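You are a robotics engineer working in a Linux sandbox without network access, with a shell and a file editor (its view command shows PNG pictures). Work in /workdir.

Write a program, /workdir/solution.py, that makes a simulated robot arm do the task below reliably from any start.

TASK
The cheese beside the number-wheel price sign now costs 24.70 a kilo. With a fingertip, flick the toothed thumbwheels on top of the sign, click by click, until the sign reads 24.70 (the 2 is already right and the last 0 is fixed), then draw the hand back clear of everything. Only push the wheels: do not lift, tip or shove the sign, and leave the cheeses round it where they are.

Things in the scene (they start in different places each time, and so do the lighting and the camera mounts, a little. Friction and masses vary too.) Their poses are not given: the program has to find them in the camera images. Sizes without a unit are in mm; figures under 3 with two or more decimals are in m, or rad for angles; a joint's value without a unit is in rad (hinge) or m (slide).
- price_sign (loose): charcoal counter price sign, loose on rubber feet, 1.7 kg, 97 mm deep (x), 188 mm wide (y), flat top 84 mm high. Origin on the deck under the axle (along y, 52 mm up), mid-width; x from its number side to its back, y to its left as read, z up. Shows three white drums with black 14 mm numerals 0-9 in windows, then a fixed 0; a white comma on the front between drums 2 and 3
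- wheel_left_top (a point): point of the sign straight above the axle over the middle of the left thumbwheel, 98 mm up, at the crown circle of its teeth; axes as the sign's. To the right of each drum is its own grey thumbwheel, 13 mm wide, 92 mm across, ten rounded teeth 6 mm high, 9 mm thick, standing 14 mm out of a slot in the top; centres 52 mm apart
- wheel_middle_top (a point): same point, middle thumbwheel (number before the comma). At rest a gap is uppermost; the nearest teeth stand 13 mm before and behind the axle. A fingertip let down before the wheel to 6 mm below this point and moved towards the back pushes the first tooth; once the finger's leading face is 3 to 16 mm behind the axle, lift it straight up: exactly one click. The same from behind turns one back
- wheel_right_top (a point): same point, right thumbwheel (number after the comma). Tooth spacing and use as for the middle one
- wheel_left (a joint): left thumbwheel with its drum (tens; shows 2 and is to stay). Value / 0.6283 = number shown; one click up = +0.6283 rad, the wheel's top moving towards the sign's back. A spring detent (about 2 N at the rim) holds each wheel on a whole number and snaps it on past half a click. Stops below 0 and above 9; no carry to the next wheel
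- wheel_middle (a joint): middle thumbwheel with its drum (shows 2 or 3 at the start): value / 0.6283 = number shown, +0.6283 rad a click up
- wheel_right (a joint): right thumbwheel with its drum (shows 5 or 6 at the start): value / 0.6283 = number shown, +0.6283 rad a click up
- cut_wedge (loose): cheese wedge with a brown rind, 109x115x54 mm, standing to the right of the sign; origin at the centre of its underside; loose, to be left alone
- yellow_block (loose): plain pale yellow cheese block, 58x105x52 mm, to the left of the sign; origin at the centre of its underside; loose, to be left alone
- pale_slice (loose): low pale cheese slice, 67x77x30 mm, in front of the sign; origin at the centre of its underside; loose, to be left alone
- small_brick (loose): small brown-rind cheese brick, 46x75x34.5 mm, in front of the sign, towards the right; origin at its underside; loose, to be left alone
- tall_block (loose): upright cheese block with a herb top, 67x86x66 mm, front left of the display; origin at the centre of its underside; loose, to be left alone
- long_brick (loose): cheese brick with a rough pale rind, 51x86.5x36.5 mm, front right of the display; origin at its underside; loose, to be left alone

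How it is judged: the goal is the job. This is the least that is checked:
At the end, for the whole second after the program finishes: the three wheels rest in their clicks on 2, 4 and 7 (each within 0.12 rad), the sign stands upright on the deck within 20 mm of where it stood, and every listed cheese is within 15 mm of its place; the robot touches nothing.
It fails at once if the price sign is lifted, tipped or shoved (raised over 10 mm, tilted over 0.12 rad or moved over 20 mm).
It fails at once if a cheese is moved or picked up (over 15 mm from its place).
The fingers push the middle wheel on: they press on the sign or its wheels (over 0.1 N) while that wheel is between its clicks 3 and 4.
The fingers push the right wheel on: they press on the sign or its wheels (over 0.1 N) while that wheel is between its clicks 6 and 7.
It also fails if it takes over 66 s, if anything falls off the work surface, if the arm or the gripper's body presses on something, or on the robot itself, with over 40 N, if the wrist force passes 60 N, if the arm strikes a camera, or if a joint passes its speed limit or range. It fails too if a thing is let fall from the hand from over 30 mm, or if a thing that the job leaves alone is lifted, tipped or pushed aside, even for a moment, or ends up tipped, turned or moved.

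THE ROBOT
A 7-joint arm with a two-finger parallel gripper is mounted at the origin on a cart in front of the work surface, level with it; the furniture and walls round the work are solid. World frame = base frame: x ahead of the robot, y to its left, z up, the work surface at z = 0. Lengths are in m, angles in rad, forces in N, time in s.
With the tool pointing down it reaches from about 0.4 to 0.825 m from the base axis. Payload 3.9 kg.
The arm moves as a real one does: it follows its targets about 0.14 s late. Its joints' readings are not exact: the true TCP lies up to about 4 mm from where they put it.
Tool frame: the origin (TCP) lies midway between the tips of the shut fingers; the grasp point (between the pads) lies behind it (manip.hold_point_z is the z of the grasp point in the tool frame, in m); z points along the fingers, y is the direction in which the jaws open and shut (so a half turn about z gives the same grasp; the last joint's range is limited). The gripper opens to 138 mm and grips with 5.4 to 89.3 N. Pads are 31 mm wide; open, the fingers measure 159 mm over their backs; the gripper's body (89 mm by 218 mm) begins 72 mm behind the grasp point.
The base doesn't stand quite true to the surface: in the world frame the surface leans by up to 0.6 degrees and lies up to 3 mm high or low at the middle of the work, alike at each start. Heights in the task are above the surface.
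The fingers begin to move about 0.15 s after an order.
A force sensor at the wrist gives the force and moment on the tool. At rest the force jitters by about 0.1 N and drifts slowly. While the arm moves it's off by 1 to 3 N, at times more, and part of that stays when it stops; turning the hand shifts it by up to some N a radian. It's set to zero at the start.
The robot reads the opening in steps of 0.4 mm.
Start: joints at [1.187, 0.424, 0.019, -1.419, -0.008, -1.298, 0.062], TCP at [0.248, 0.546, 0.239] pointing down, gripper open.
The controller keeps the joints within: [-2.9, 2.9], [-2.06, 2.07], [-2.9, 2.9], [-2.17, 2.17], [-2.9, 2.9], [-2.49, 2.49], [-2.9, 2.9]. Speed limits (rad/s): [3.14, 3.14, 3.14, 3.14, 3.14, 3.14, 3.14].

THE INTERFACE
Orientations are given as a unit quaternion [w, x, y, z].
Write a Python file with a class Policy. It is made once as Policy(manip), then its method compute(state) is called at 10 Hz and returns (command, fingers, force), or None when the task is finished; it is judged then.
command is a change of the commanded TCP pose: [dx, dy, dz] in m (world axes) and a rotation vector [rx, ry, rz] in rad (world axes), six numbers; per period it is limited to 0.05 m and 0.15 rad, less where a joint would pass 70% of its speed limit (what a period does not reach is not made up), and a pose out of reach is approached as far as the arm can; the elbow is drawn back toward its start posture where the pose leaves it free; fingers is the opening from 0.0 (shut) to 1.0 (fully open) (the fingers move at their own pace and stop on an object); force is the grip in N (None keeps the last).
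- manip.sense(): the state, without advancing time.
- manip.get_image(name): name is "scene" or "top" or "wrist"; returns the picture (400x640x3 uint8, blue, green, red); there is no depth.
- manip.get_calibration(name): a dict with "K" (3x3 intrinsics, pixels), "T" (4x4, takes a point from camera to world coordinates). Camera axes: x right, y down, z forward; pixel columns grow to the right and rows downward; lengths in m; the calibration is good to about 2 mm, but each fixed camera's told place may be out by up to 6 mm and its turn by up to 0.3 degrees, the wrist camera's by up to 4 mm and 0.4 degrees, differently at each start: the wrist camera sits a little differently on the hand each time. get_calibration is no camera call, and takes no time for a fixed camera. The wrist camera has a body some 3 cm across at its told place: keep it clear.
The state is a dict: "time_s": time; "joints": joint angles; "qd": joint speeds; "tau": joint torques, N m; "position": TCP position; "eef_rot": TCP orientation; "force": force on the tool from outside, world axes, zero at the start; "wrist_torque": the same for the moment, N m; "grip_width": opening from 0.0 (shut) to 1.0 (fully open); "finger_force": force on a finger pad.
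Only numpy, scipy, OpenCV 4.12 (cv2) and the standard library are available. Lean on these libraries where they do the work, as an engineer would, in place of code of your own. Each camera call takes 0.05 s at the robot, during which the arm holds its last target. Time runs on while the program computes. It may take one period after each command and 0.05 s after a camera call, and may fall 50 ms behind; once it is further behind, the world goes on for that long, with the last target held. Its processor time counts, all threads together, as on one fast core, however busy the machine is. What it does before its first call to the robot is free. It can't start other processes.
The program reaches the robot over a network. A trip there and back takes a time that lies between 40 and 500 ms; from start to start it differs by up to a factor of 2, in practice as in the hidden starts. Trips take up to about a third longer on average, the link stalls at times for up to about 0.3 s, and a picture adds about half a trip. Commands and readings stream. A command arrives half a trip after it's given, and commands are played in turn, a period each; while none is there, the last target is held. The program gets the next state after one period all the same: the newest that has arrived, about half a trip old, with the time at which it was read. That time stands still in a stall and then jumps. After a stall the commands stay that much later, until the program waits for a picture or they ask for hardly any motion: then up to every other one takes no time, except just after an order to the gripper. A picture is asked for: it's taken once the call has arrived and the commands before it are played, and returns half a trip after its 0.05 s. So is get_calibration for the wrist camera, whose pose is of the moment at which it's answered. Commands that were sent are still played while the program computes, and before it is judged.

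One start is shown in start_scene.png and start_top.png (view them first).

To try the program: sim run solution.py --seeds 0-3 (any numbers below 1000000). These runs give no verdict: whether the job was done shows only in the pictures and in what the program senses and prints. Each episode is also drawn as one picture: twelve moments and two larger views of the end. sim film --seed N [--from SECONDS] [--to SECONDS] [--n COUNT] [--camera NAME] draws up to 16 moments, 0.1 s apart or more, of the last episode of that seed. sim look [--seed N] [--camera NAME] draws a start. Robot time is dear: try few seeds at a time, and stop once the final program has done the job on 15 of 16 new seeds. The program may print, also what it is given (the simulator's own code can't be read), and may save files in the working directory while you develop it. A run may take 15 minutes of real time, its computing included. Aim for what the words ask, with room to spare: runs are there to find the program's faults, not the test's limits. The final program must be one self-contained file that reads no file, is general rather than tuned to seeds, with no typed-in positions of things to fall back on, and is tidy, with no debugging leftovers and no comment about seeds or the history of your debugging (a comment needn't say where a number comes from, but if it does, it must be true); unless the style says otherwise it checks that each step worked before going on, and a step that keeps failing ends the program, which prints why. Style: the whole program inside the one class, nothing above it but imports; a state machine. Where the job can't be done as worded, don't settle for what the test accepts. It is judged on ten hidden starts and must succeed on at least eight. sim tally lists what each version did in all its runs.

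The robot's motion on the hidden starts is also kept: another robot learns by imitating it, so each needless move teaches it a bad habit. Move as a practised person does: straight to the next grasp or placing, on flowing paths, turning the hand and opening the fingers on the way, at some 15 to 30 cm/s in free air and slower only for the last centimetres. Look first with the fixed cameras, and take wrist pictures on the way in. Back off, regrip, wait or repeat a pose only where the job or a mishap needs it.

View /workdir/start_scene.png

View /workdir/start_top.png

```bash
cd /workdir; ls -la; sim --help; sim run --help; sim look --help; sim film --help; nproc; python3 -c "import cv2,scipy,numpy;print(cv2.__version__,scipy.__version__,numpy.__version__)"
```

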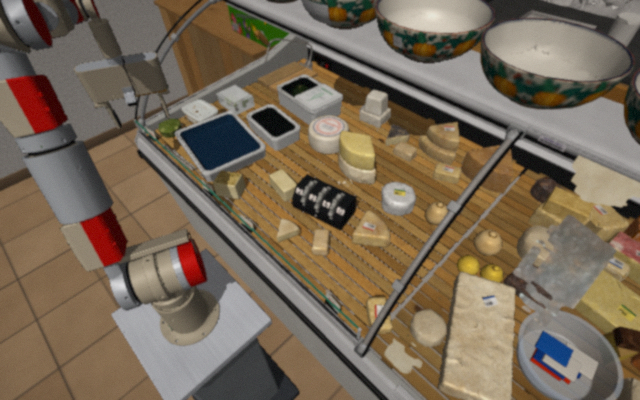

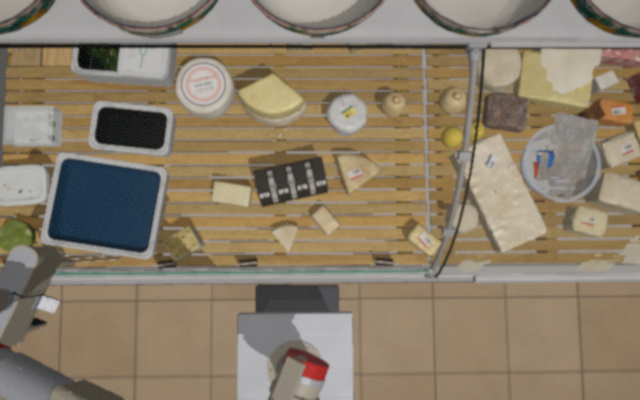

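```text
total 812
drwxr-xr-x  3 agent agent   4096 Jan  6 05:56 .
drwxr-xr-x 23 root  root    4096 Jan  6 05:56 ..
drwxr-xr-x  2 agent agent   4096 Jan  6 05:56 pics
-rw-r--r--  1 agent agent 441175 Jan  1  1970 start_scene.png
-rw-r--r--  1 agent agent 373325 Jan  1  1970 start_top.png
usage: sim [-h] {run,look,film,tally} ...

positional arguments:
  {run,look,film,tally}

options:
  -h, --help            show this help message and exit
usage: sim run [-h] [--seeds SEEDS] [--film] program

positional arguments:
  program

options:
  -h, --help     show this help message and exit
  --seeds SEEDS
  --film
usage: sim look [-h] [--seed SEED] [--camera CAMERA]

options:
  -h, --help       show this help message and exit
  --seed SEED
  --camera CAMERA
usage: sim film [-h] [--seed SEED] [--from START] [--to STOP] [--n N]
                [--camera CAMERA]

options:
  -h, --help       show this help message and exit
  --seed SEED
  --from START
  --to STOP
  --n N
  --camera CAMERA
4
4.12.0 1.16.1 2.3.5
```

```bash
cd /workdir; mkdir -p d; cat > probe.py <<'E'
import numpy as np, cv2, pickle, time, os
class Policy:
    def __init__(s, m):
        s.m=m
        print([a for a in dir(m) if not a.startswith('_')], m.hold_point_z)
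    def compute(s, st):
        print(st)
        o={}
        for n in ('top','scene','wrist'):
            o[n]=(s.m.get_image(n), s.m.get_calibration(n)); print(n,o[n][1], s.m.sense()['time_s'])
        o['st']=st
        pickle.dump(o,open('d/p%d.pkl'%(time.time()*1000),'wb'))
        return None
E
sim run probe.py --seeds 0-2; ls d pics
```

```text
seed 0: ran (2.33 s)
  peaks (forces smoothed over 0.04 s; joint_speed as a share of its limit): {'wrist_N': 1.45, 'joint_speed': 0.01}
  printed:
    ['IKError', 'get_calibration', 'get_image', 'hold_point_z', 'sense'] -0.0115
    {'time_s': 0.0, 'joints': array([ 1.19160907,  0.43364057,  0.02658645, -1.42048884, -0.00303904,
           -1.29487145,  0.06429609]), 'qd': array([-7.12930657e-05, -8.96311509e-03, -2.70095354e-03,  1.17104236e-02,
           -7.99229462e-03,  1.10464351e-02,  1.80222632e-03]), 'tau': array([-2.31712207e-01, -2.79130128e+01, -1.23347629e+00,  2.04421991e+01,
           -8.98420457e-01, -9.55554158e-02,  2.57836347e-02]), 'position': array([0.24025894, 0.55071842, 0.23207318]), 'eef_rot': array([-0.00113767,  0.83854853,  0.54479917, -0.00537815]), 'force': array([0., 0., 0.]), 'wrist_torque': array([-0.00351853, -0.00227591, -0.00529242]), 'finger_force': 0.0, 'grip_width': 1.000327082424771}
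    top {'K': array([[491.55541549,   0.        , 310.66377973],
           [  0.        , 491.55541549, 202.93668828],
           [  0.        ,   0.        ,   1.        ]]), 'T': array([[ 0.00268873, -0.99518435,  0.09798408,  0.34223034],
           [-0.9999846 , -0.00315146, -0.00456806, -0.00271386],
           [ 0.00485485, -0.09797028, -0.9951775 ,  1.39483077],
           [ 0.        ,  0.        ,  0.        ,  1.        ]])} 0.2
    scene {'K': array([[352.95225735,   0.        , 322.15509931],
           [  0.        , 352.95225735, 202.09697623],
           [  0.        ,   0.        ,   1.        ]]), 'T': array([[ 0.73322803, -0.53120963,  0.42449144, -0.01168713],
           [-0.6794568 , -0.54781177,  0.48809909, -0.56126956],
           [-0.02674153, -0.64631153, -0.76260494,  0.90266368],
           [ 0.        ,  0.        ,  0.        ,  1.        ]])} 0.525
    wrist {'K': array([[365.73239478,   0.        , 318.21467212],
           [  0.        , 365.73239478, 198.92789568],
           [  0.        ,   0.        ,   1.        ]]), 'T': array([[ 0.91391457, -0.38723387, -0.12169667,  0.28882384],
           [-0.40583913, -0.87719279, -0.25656853,  0.62271724],
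           [-0.00739942,  0.28387099, -0.95883393,  0.41066394],
           [ 0.        ,  0.        ,  0.        ,  1.        ]])} 0.9667
seed 1: ran (2.4 s)
  peaks (forces smoothed over 0.04 s; joint_speed as a share of its limit): {'wrist_N': 1.45, 'joint_speed': 0.01}
  printed:
    ['IKError', 'get_calibration', 'get_image', 'hold_point_z', 'sense'] -0.0115
    {'time_s': 0.0, 'joints': array([ 1.19161947,  0.43365009,  0.02657195, -1.42049919, -0.00303611,
           -1.29484395,  0.06427555]), 'qd': array([ 0.00015861, -0.00837924,  0.00029861,  0.01307053, -0.00779494,
            0.00985305,  0.00225265]), 'tau': array([-2.29205618e-01, -2.78943614e+01, -1.22450989e+00,  2.04644015e+01,
           -8.81806024e-01, -8.83919704e-02,  2.54916039e-02]), 'position': array([0.24026081, 0.55072167, 0.23206379]), 'eef_rot': array([-0.00113876,  0.83854395,  0.54480626, -0.00537424]), 'force': array([0., 0., 0.]), 'wrist_torque': array([ 0.00522262, -0.01194911,  0.00353526]), 'finger_force': 0.0, 'grip_width': 1.000327082424771}
    top {'K': array([[491.55541549,   0.        , 310.66377973],
           [  0.        , 491.55541549, 202.93668828],
           [  0.        ,   0.        ,   1.        ]]), 'T': array([[-0.01920645, -0.99711375,  0.07345256,  0.34197135],
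           [-0.99978167,  0.01854921, -0.00961958, -0.01341815],
           [ 0.00822933, -0.07362128, -0.99725232,  1.39038172],
           [ 0.        ,  0.        ,  0.        ,  1.        ]])} 0.2167
    scene {'K': array([[352.95225735,   0.        , 322.15509931],
           [  0.        , 352.95225735, 202.09697623],
           [  0.        ,   0.        ,   1.        ]]), 'T': array([[ 0.73830692, -0.51292832,  0.43795825,  0.00450429],
           [-0.67443375, -0.5552139 ,  0.48669975, -0.54287682],
           [-0.00648158, -0.65470762, -0.75585443,  0.90514885],
           [ 0.        ,  0.        ,  0.        ,  1.        ]])} 0.5333
    wrist {'K': array([[365.73239478,   0.        , 318.21467212],
           [  0.        , 365.73239478, 198.92789568],
           [  0.        ,   0.        ,   1.        ]]), 'T': array([[ 0.91386064, -0.38738367, -0.12162491,  0.28892639],
           [-0.40596241, -0.87714001, -0.25655395,  0.6226711 ],
           [-0.00729726,  0.2838297 , -0.95884694,  0.41068719],
           [ 0.        ,  0.        ,  0.        ,  1.        ]])} 1.0083
seed 2: ran (2.26 s)
  peaks (forces smoothed over 0.04 s; joint_speed as a share of its limit): {'wrist_N': 1.45, 'joint_speed': 0.01}
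  printed:
    ['IKError', 'get_calibration', 'get_image', 'hold_point_z', 'sense'] -0.0115
    {'time_s': 0.0, 'joints': array([ 1.19163346,  0.43365045,  0.02657864, -1.42048981, -0.00304742,
           -1.29483561,  0.06428247]), 'qd': array([ 0.00248097, -0.00775195, -0.0004567 ,  0.01056424, -0.00798903,
            0.00905084,  0.00176666]), 'tau': array([-2.32048686e-01, -2.79114813e+01, -1.25238588e+00,  2.04419957e+01,
           -8.93310706e-01, -9.42895716e-02,  5.60919371e-03]), 'position': array([0.24025597, 0.55073237, 0.23206737]), 'eef_rot': array([-0.00114067,  0.83853959,  0.54481306, -0.00536485]), 'force': array([0., 0., 0.]), 'wrist_torque': array([ 0.0013153 ,  0.00686199, -0.0037373 ]), 'finger_force': 0.0, 'grip_width': 1.000327082424771}
    top {'K': array([[491.55541549,   0.        , 310.66377973],
           [  0.        , 491.55541549, 202.93668828],
           [  0.        ,   0.        ,   1.        ]]), 'T': array([[-2.93532713e-02, -9.95069351e-01,  9.47384364e-02,
             3.28471426e-01],
           [-9.99565770e-01,  2.94656752e-02, -2.12531411e-04,
            -2.08540007e-02],
           [-2.58004850e-03, -9.47035366e-02, -9.95502177e-01,
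             1.41938098e+00],
           [ 0.00000000e+00,  0.00000000e+00,  0.00000000e+00,
             1.00000000e+00]])} 0.1917
    scene {'K': array([[352.95225735,   0.        , 322.15509931],
           [  0.        , 352.95225735, 202.09697623],
           [  0.        ,   0.        ,   1.        ]]), 'T': array([[ 0.74372929, -0.51117792,  0.43077127, -0.01628419],
           [-0.66847803, -0.56682168,  0.48150836, -0.56154313],
           [-0.00196595, -0.646073  , -0.76327309,  0.91129324],
           [ 0.        ,  0.        ,  0.        ,  1.        ]])} 0.4417
    wrist {'K': array([[365.73239478,   0.        , 318.21467212],
           [  0.        , 365.73239478, 198.92789568],
           [  0.        ,   0.        ,   1.        ]]), 'T': array([[ 0.91387375, -0.38734278, -0.12165662,  0.2889005 ],
           [-0.40593242, -0.87714426, -0.25658687,  0.62268339],
           [-0.00732334,  0.28387237, -0.95883411,  0.41066096],
           [ 0.        ,  0.        ,  0.        ,  1.        ]])} 0.8917
3 run
d:
p1799215003857.pkl
p1799215004579.pkl
p1799215006339.pkl

pics:
```

```bash
cd /workdir; cat > v.py <<'E'
import pickle,glob,cv2,numpy as np
from scipy.spatial.transform import Rotation as R
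rows=[]
for f in sorted(glob.glob('d/p*.pkl')):
    o=pickle.load(open(f,'rb'))
    a=cv2.resize(o['top'][0][110:260,200:400],None,fx=3.2,fy=3.2,interpolation=cv2.INTER_CUBIC)[40:440]
    b=cv2.resize(o['scene'][0][150:250,245:405],None,fx=4,fy=4,interpolation=cv2.INTER_CUBIC)
    rows.append(np.hstack([a,b,o['wrist'][0]]))
    st=o['st'];q=st['eef_rot'];Rm=R.from_quat(q,scalar_first=True).as_matrix()
    T=np.eye(4);T[:3,:3]=Rm;T[:3,3]=st['position']
    print(Rm.round(3));print((np.linalg.inv(T)@o['wrist'][1]['T']).round(4))
cv2.imwrite('v.png',np.vstack(rows))
E
python3 v.py; ls -R . | head -30
```

View /workdir/v.png

```text
[[ 0.406  0.914 -0.01 ]
 [ 0.914 -0.406 -0.004]
 [-0.008 -0.008 -1.   ]]
[[ 4.000e-04 -9.610e-01 -2.764e-01  8.410e-02]
 [ 1.000e+00  3.000e-04  6.000e-04  1.380e-02]
 [-5.000e-04 -2.764e-01  9.610e-01 -1.794e-01]
 [ 0.000e+00  0.000e+00  0.000e+00  1.000e+00]]
[[ 0.406  0.914 -0.01 ]
 [ 0.914 -0.406 -0.004]
 [-0.008 -0.008 -1.   ]]
[[ 6.000e-04 -9.610e-01 -2.764e-01  8.410e-02]
 [ 1.000e+00  5.000e-04  5.000e-04  1.370e-02]
 [-4.000e-04 -2.764e-01  9.610e-01 -1.794e-01]
 [ 0.000e+00  0.000e+00  0.000e+00  1.000e+00]]
[[ 0.406  0.914 -0.01 ]
 [ 0.914 -0.406 -0.004]
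 [-0.008 -0.008 -1.   ]]
[[ 5.000e-04 -9.610e-01 -2.764e-01  8.410e-02]
 [ 1.000e+00  3.000e-04  5.000e-04  1.380e-02]
 [-4.000e-04 -2.764e-01  9.610e-01 -1.794e-01]
 [ 0.000e+00  0.000e+00  0.000e+00  1.000e+00]]
.:
d
pics
probe.py
start_scene.png
start_top.png
v.png
v.py

./d:
p1799215003857.pkl
p1799215004579.pkl
p1799215006339.pkl

./pics:
```

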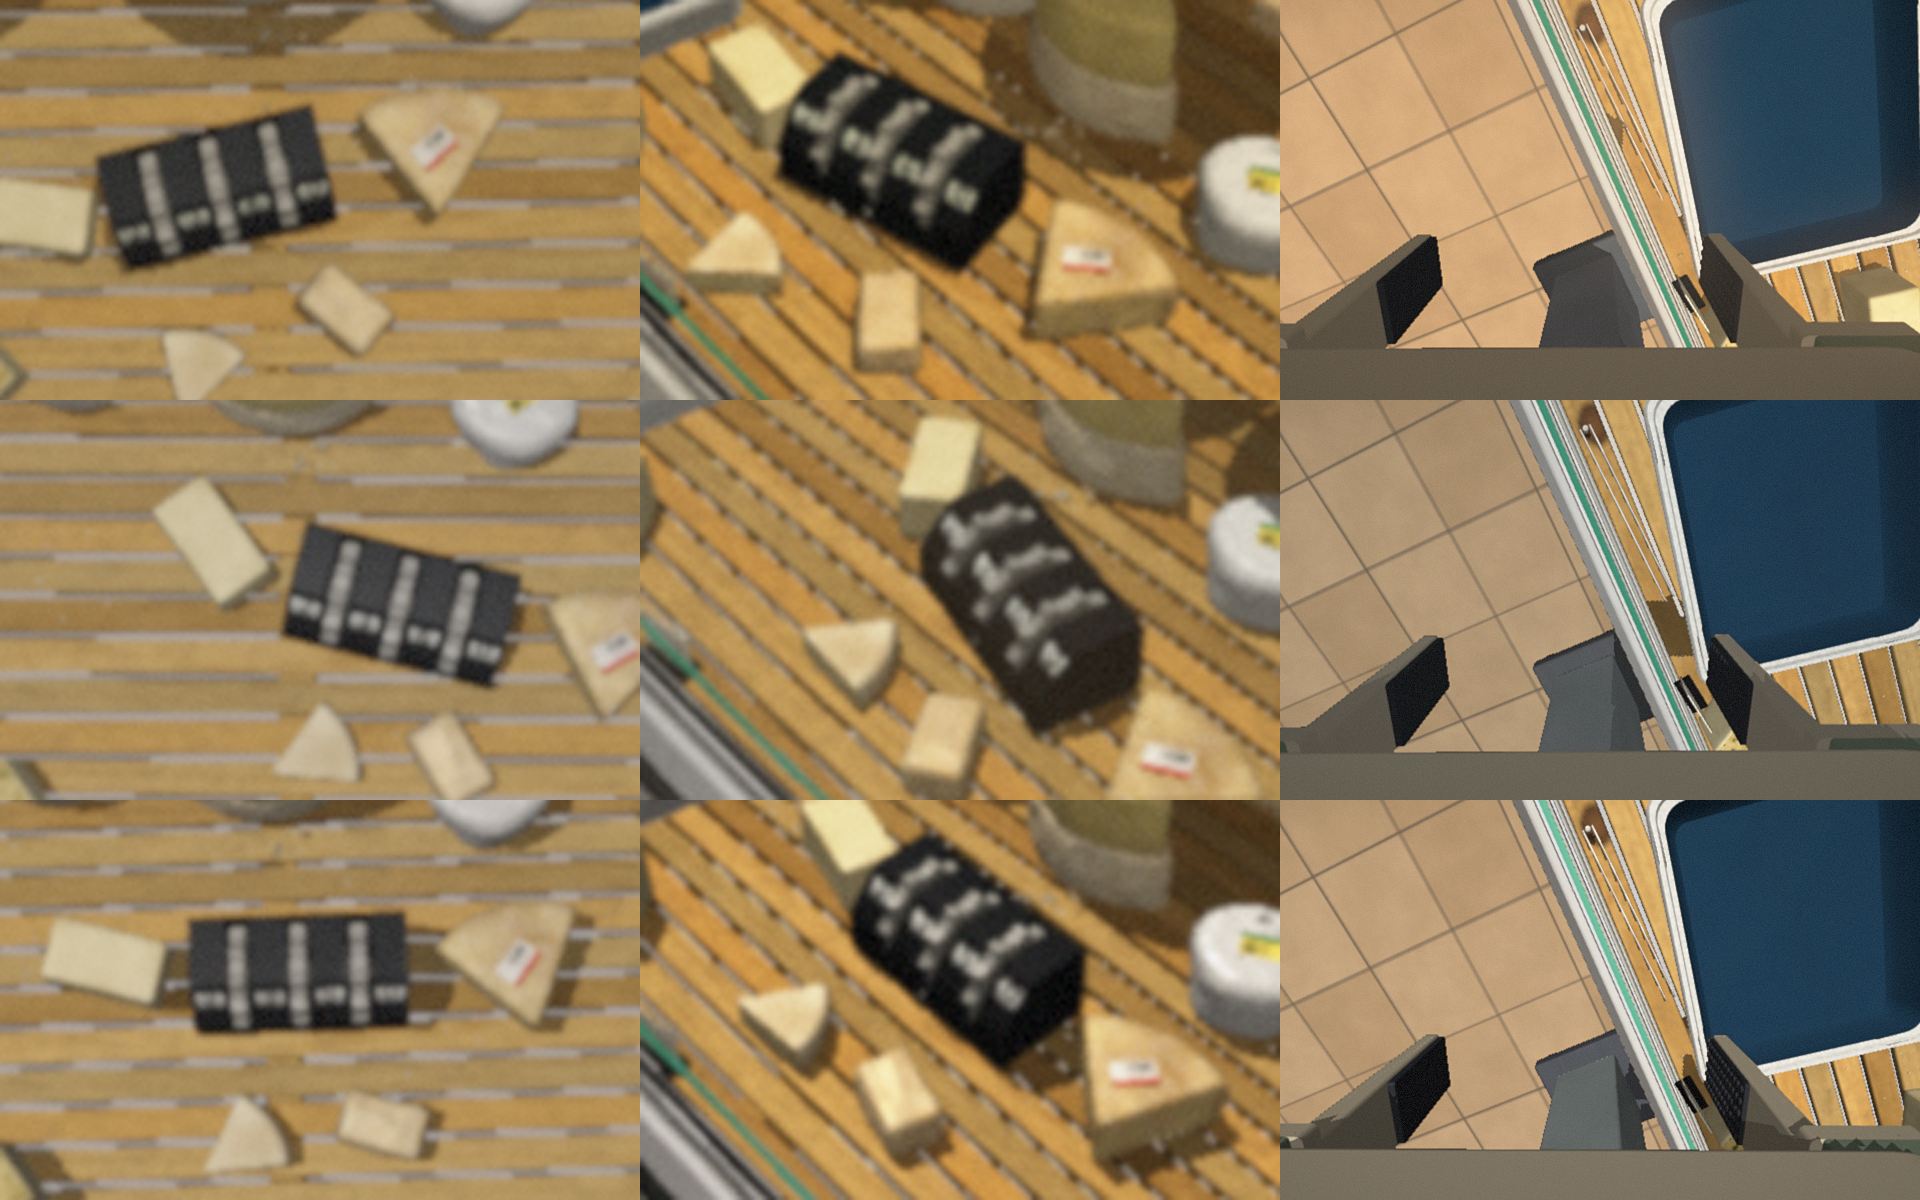

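```bash
cd /workdir; cat > coarse.py <<'E'
import numpy as np, cv2
def coarse(img,cal):
    K,T=cal['K'],cal['T']; res=.002
    Ti=np.linalg.inv(T); P=K@Ti[:3]
    x0,y0=.25,-.45
    A=np.array([[res,0,x0],[0,res,y0],[0,0,.084],[0,0,1]])
    g=cv2.warpPerspective(img.max(2),P@A,(300,450),flags=cv2.INTER_LINEAR|cv2.WARP_INVERSE_MAP).astype(np.float32)
    u,v=np.meshgrid(np.arange(-56,57)*res,np.arange(-56,57)*res)
    best=(-1,)
    for a in np.radians(np.arange(-45,46,3)):
        x=u*np.cos(a)+v*np.sin(a); y=-u*np.sin(a)+v*np.cos(a)
        t=np.where((abs(x)<.0485)&(abs(y)<.094),.2,1.)
        for w in (.052,0,-.052): t[(abs(y-w)<.0065)&(abs(x)<.04)]=.9
        m=((abs(x)<.056)&(abs(y)<.102)).astype(np.float32)
        r=cv2.matchTemplate(g,cv2.GaussianBlur(t.astype(np.float32),(0,0),1.2),cv2.TM_CCOEFF_NORMED,mask=m)
        _,s,_,l=cv2.minMaxLoc(np.nan_to_num(r,posinf=0,neginf=0))
        if s>best[0]: best=(s,x0+(l[0]+56)*res,y0+(l[1]+56)*res,a)
    return best
E
python3 -c "
from coarse import *
import pickle,glob,time
for f in sorted(glob.glob('d/p*.pkl')):
    o=pickle.load(open(f,'rb'));t=time.time();print(coarse(*o['top']),time.time()-t)
"
cat coarse.py > probe2.py; cat >> probe2.py <<'E'
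import pickle,time
from scipy.spatial.transform import Rotation as R
class Policy:
    def __init__(s,m): s.m=m; s.g=s.run(); s.log=[]; s.pics=[]; s.f=1.
    def compute(s,st):
        s.st=st
        c=next(s.g,None)
        if c is None: pickle.dump((s.log,s.pics,s.c),open('d/h%d.pkl'%(time.time()*1000),'wb')); return None
        s.log.append((st,s.p.copy()))
        return c,s.f,20
    def move(s,p,r,T):
        p0=s.p.copy(); w=(r*s.r.inv()).as_rotvec(); n=int(T*10); l=0
        for i in range(1,n+1):
            u=i/n; k=u*u*(3-2*u); d=(p-p0)*(k-l); s.p=s.p+d
            yield np.r_[d,w*(k-l)]; l=k
        s.r=r
        for i in range(6): yield np.zeros(6)
        im=s.m.get_image('wrist'); c=s.m.get_calibration('wrist'); st=s.m.sense()
        s.pics.append((im,c,st)); print(st['time_s'],s.p.round(4),(st['position']-s.p).round(4),(R.from_quat(st['eef_rot'],scalar_first=True)*r.inv()).as_rotvec().round(4),st['joints'].round(2),st['force'].round(1))
    def run(s):
        s.p=s.st['position'].copy(); s.r=R.from_quat(s.st['eef_rot'],scalar_first=True)
        s.c=coarse(s.m.get_image('top'),s.m.get_calibration('top')); _,x,y,a=s.c
        Z=R.from_euler('z',a); r=Z*R.from_matrix([[0,1,0],[1,0,0],[0,0,-1]]); o=np.array([x,y,0])
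        yield from s.move(s.p.copy(),s.r,.1)
        yield from s.move(o+Z.apply([-.06,-.03,.19]),r,3)
        s.f=0
        yield from s.move(o+Z.apply([-.06,-.03,.135]),r,1.5)
        yield from s.move(o+Z.apply([-.03,0,.12]),r,1)
        yield from s.move(o+Z.apply([0,0,.12]),r,1)
        yield from s.move(o+Z.apply([0,-.052,.12]),r,1)
        yield from s.move(o+Z.apply([-.14,-.052,.12]),r,1)
E
sim run probe2.py --seeds 0-1; ls pics
```

```text
(0.864210307598114, 0.5, 0.08800000000000002, np.float64(0.20943951023931956)) 0.7766120433807373
(0.8321009874343872, 0.516, -0.045999999999999985, np.float64(-0.2617993877991494)) 0.7202749252319336
(0.8240509629249573, 0.53, 0.026000000000000023, np.float64(0.0)) 0.7401065826416016
seed 0: ran (17.93 s, 0.38 s of it while the program computed)
  peaks (forces smoothed over 0.04 s; joint_speed as a share of its limit): {'wrist_N': 2.55, 'joint_speed': 0.28}
  printed:
    1.7083 [0.2403 0.5507 0.2321] [0.0005 0.0002 0.0002] [ 0.0005 -0.0006 -0.0003] [ 1.19  0.43  0.03 -1.42 -0.   -1.29  0.06] [ 1.2 -0.  -0.4]
    5.7667 [ 0.4503 -0.0594  0.19  ] [ 0.0094 -0.0043  0.0068] [ 0.0051 -0.0107 -0.0069] [ 0.15  0.24 -0.27 -1.81  0.08 -1.09 -1.45] [ 1.  -0.2 -0.5]
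    8.3083 [ 0.4503 -0.0594  0.135 ] [ 0.0073 -0.0043  0.0051] [ 0.0055 -0.0066 -0.0073] [ 0.07  0.29 -0.17 -1.9   0.07 -0.95 -1.44] [ 1.1 -0.  -0.2]
    10.3833 [ 0.487  -0.0382  0.12  ] [ 0.0082 -0.0043  0.0061] [ 0.0054 -0.0092 -0.0073] [ 0.06  0.35 -0.11 -1.85  0.06 -0.94 -1.38] [ 0.8 -0.3 -0.3]
    12.4167 [ 0.516 -0.046  0.12 ] [ 0.0079 -0.0043  0.0062] [ 0.0056 -0.0091 -0.0072] [ 0.02  0.4  -0.08 -1.78  0.04 -0.96 -1.38] [ 0.8  0.  -0.6]
    14.4583 [ 0.5025 -0.0962  0.12  ] [ 0.0075 -0.0043  0.0065] [ 0.0061 -0.0095 -0.0079] [-0.08  0.39 -0.08 -1.79  0.04 -0.96 -1.48] [ 1.  -0.1 -0.4]
    16.5583 [ 0.3673 -0.06    0.12  ] [ 0.0076 -0.0043  0.0066] [ 0.0055 -0.0097 -0.0073] [ 0.02  0.15 -0.12 -2.12  0.03 -0.86 -1.42] [ 0.9  0.  -0.4]
seed 1: ran (18.2 s, 0.36 s of it while the program computed)
  peaks (forces smoothed over 0.04 s; joint_speed as a share of its limit): {'wrist_N': 3.14, 'joint_speed': 0.29}
  printed:
    1.7667 [0.2403 0.5507 0.2321] [0.0006 0.0002 0.0002] [ 0.0005 -0.0006 -0.0004] [ 1.19  0.43  0.03 -1.42 -0.   -1.29  0.06] [ 1.3 -0.1 -0.3]
    5.8583 [0.4475 0.0462 0.19  ] [ 0.0082 -0.004   0.0061] [ 0.0091 -0.0053 -0.0071] [ 0.32  0.22 -0.19 -1.83  0.06 -1.09 -1.67] [ 1.2  0.  -0.3]
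    8.45 [0.4475 0.0462 0.135 ] [ 0.0074 -0.0042  0.0059] [ 0.0094 -0.0046 -0.0075] [ 0.27  0.27 -0.14 -1.92  0.06 -0.95 -1.67] [ 1.5  0.2 -0.2]
    10.5417 [0.4707 0.0818 0.12  ] [ 0.0078 -0.0043  0.0063] [ 0.0092 -0.0058 -0.0074] [ 0.3   0.33 -0.09 -1.88  0.05 -0.93 -1.59] [ 1.4  0.1 -0.3]
    12.6417 [0.5   0.088 0.12 ] [ 0.0077 -0.0042  0.0063] [ 0.0092 -0.0057 -0.0073] [ 0.28  0.38 -0.07 -1.81  0.04 -0.95 -1.59] [ 1.2 -0.  -0.3]
    14.7333 [0.5108 0.0371 0.12  ] [ 0.0078 -0.004   0.0062] [ 0.0098 -0.0055 -0.0074] [ 0.17  0.39 -0.07 -1.79  0.04 -0.96 -1.69] [ 1.2  0.3 -0.5]
    16.8167 [0.3739 0.008  0.12  ] [ 0.0076 -0.0042  0.0065] [ 0.0093 -0.0059 -0.0072] [ 0.21  0.16 -0.13 -2.12  0.04 -0.87 -1.72] [ 1.3  0.1 -0.1]
seed 0 drawn, picture: /workdir/pics/film_5_0.png
seed 1 drawn, picture: /workdir/pics/film_5_1.png
2 run
film_5_0.png
film_5_1.png
```

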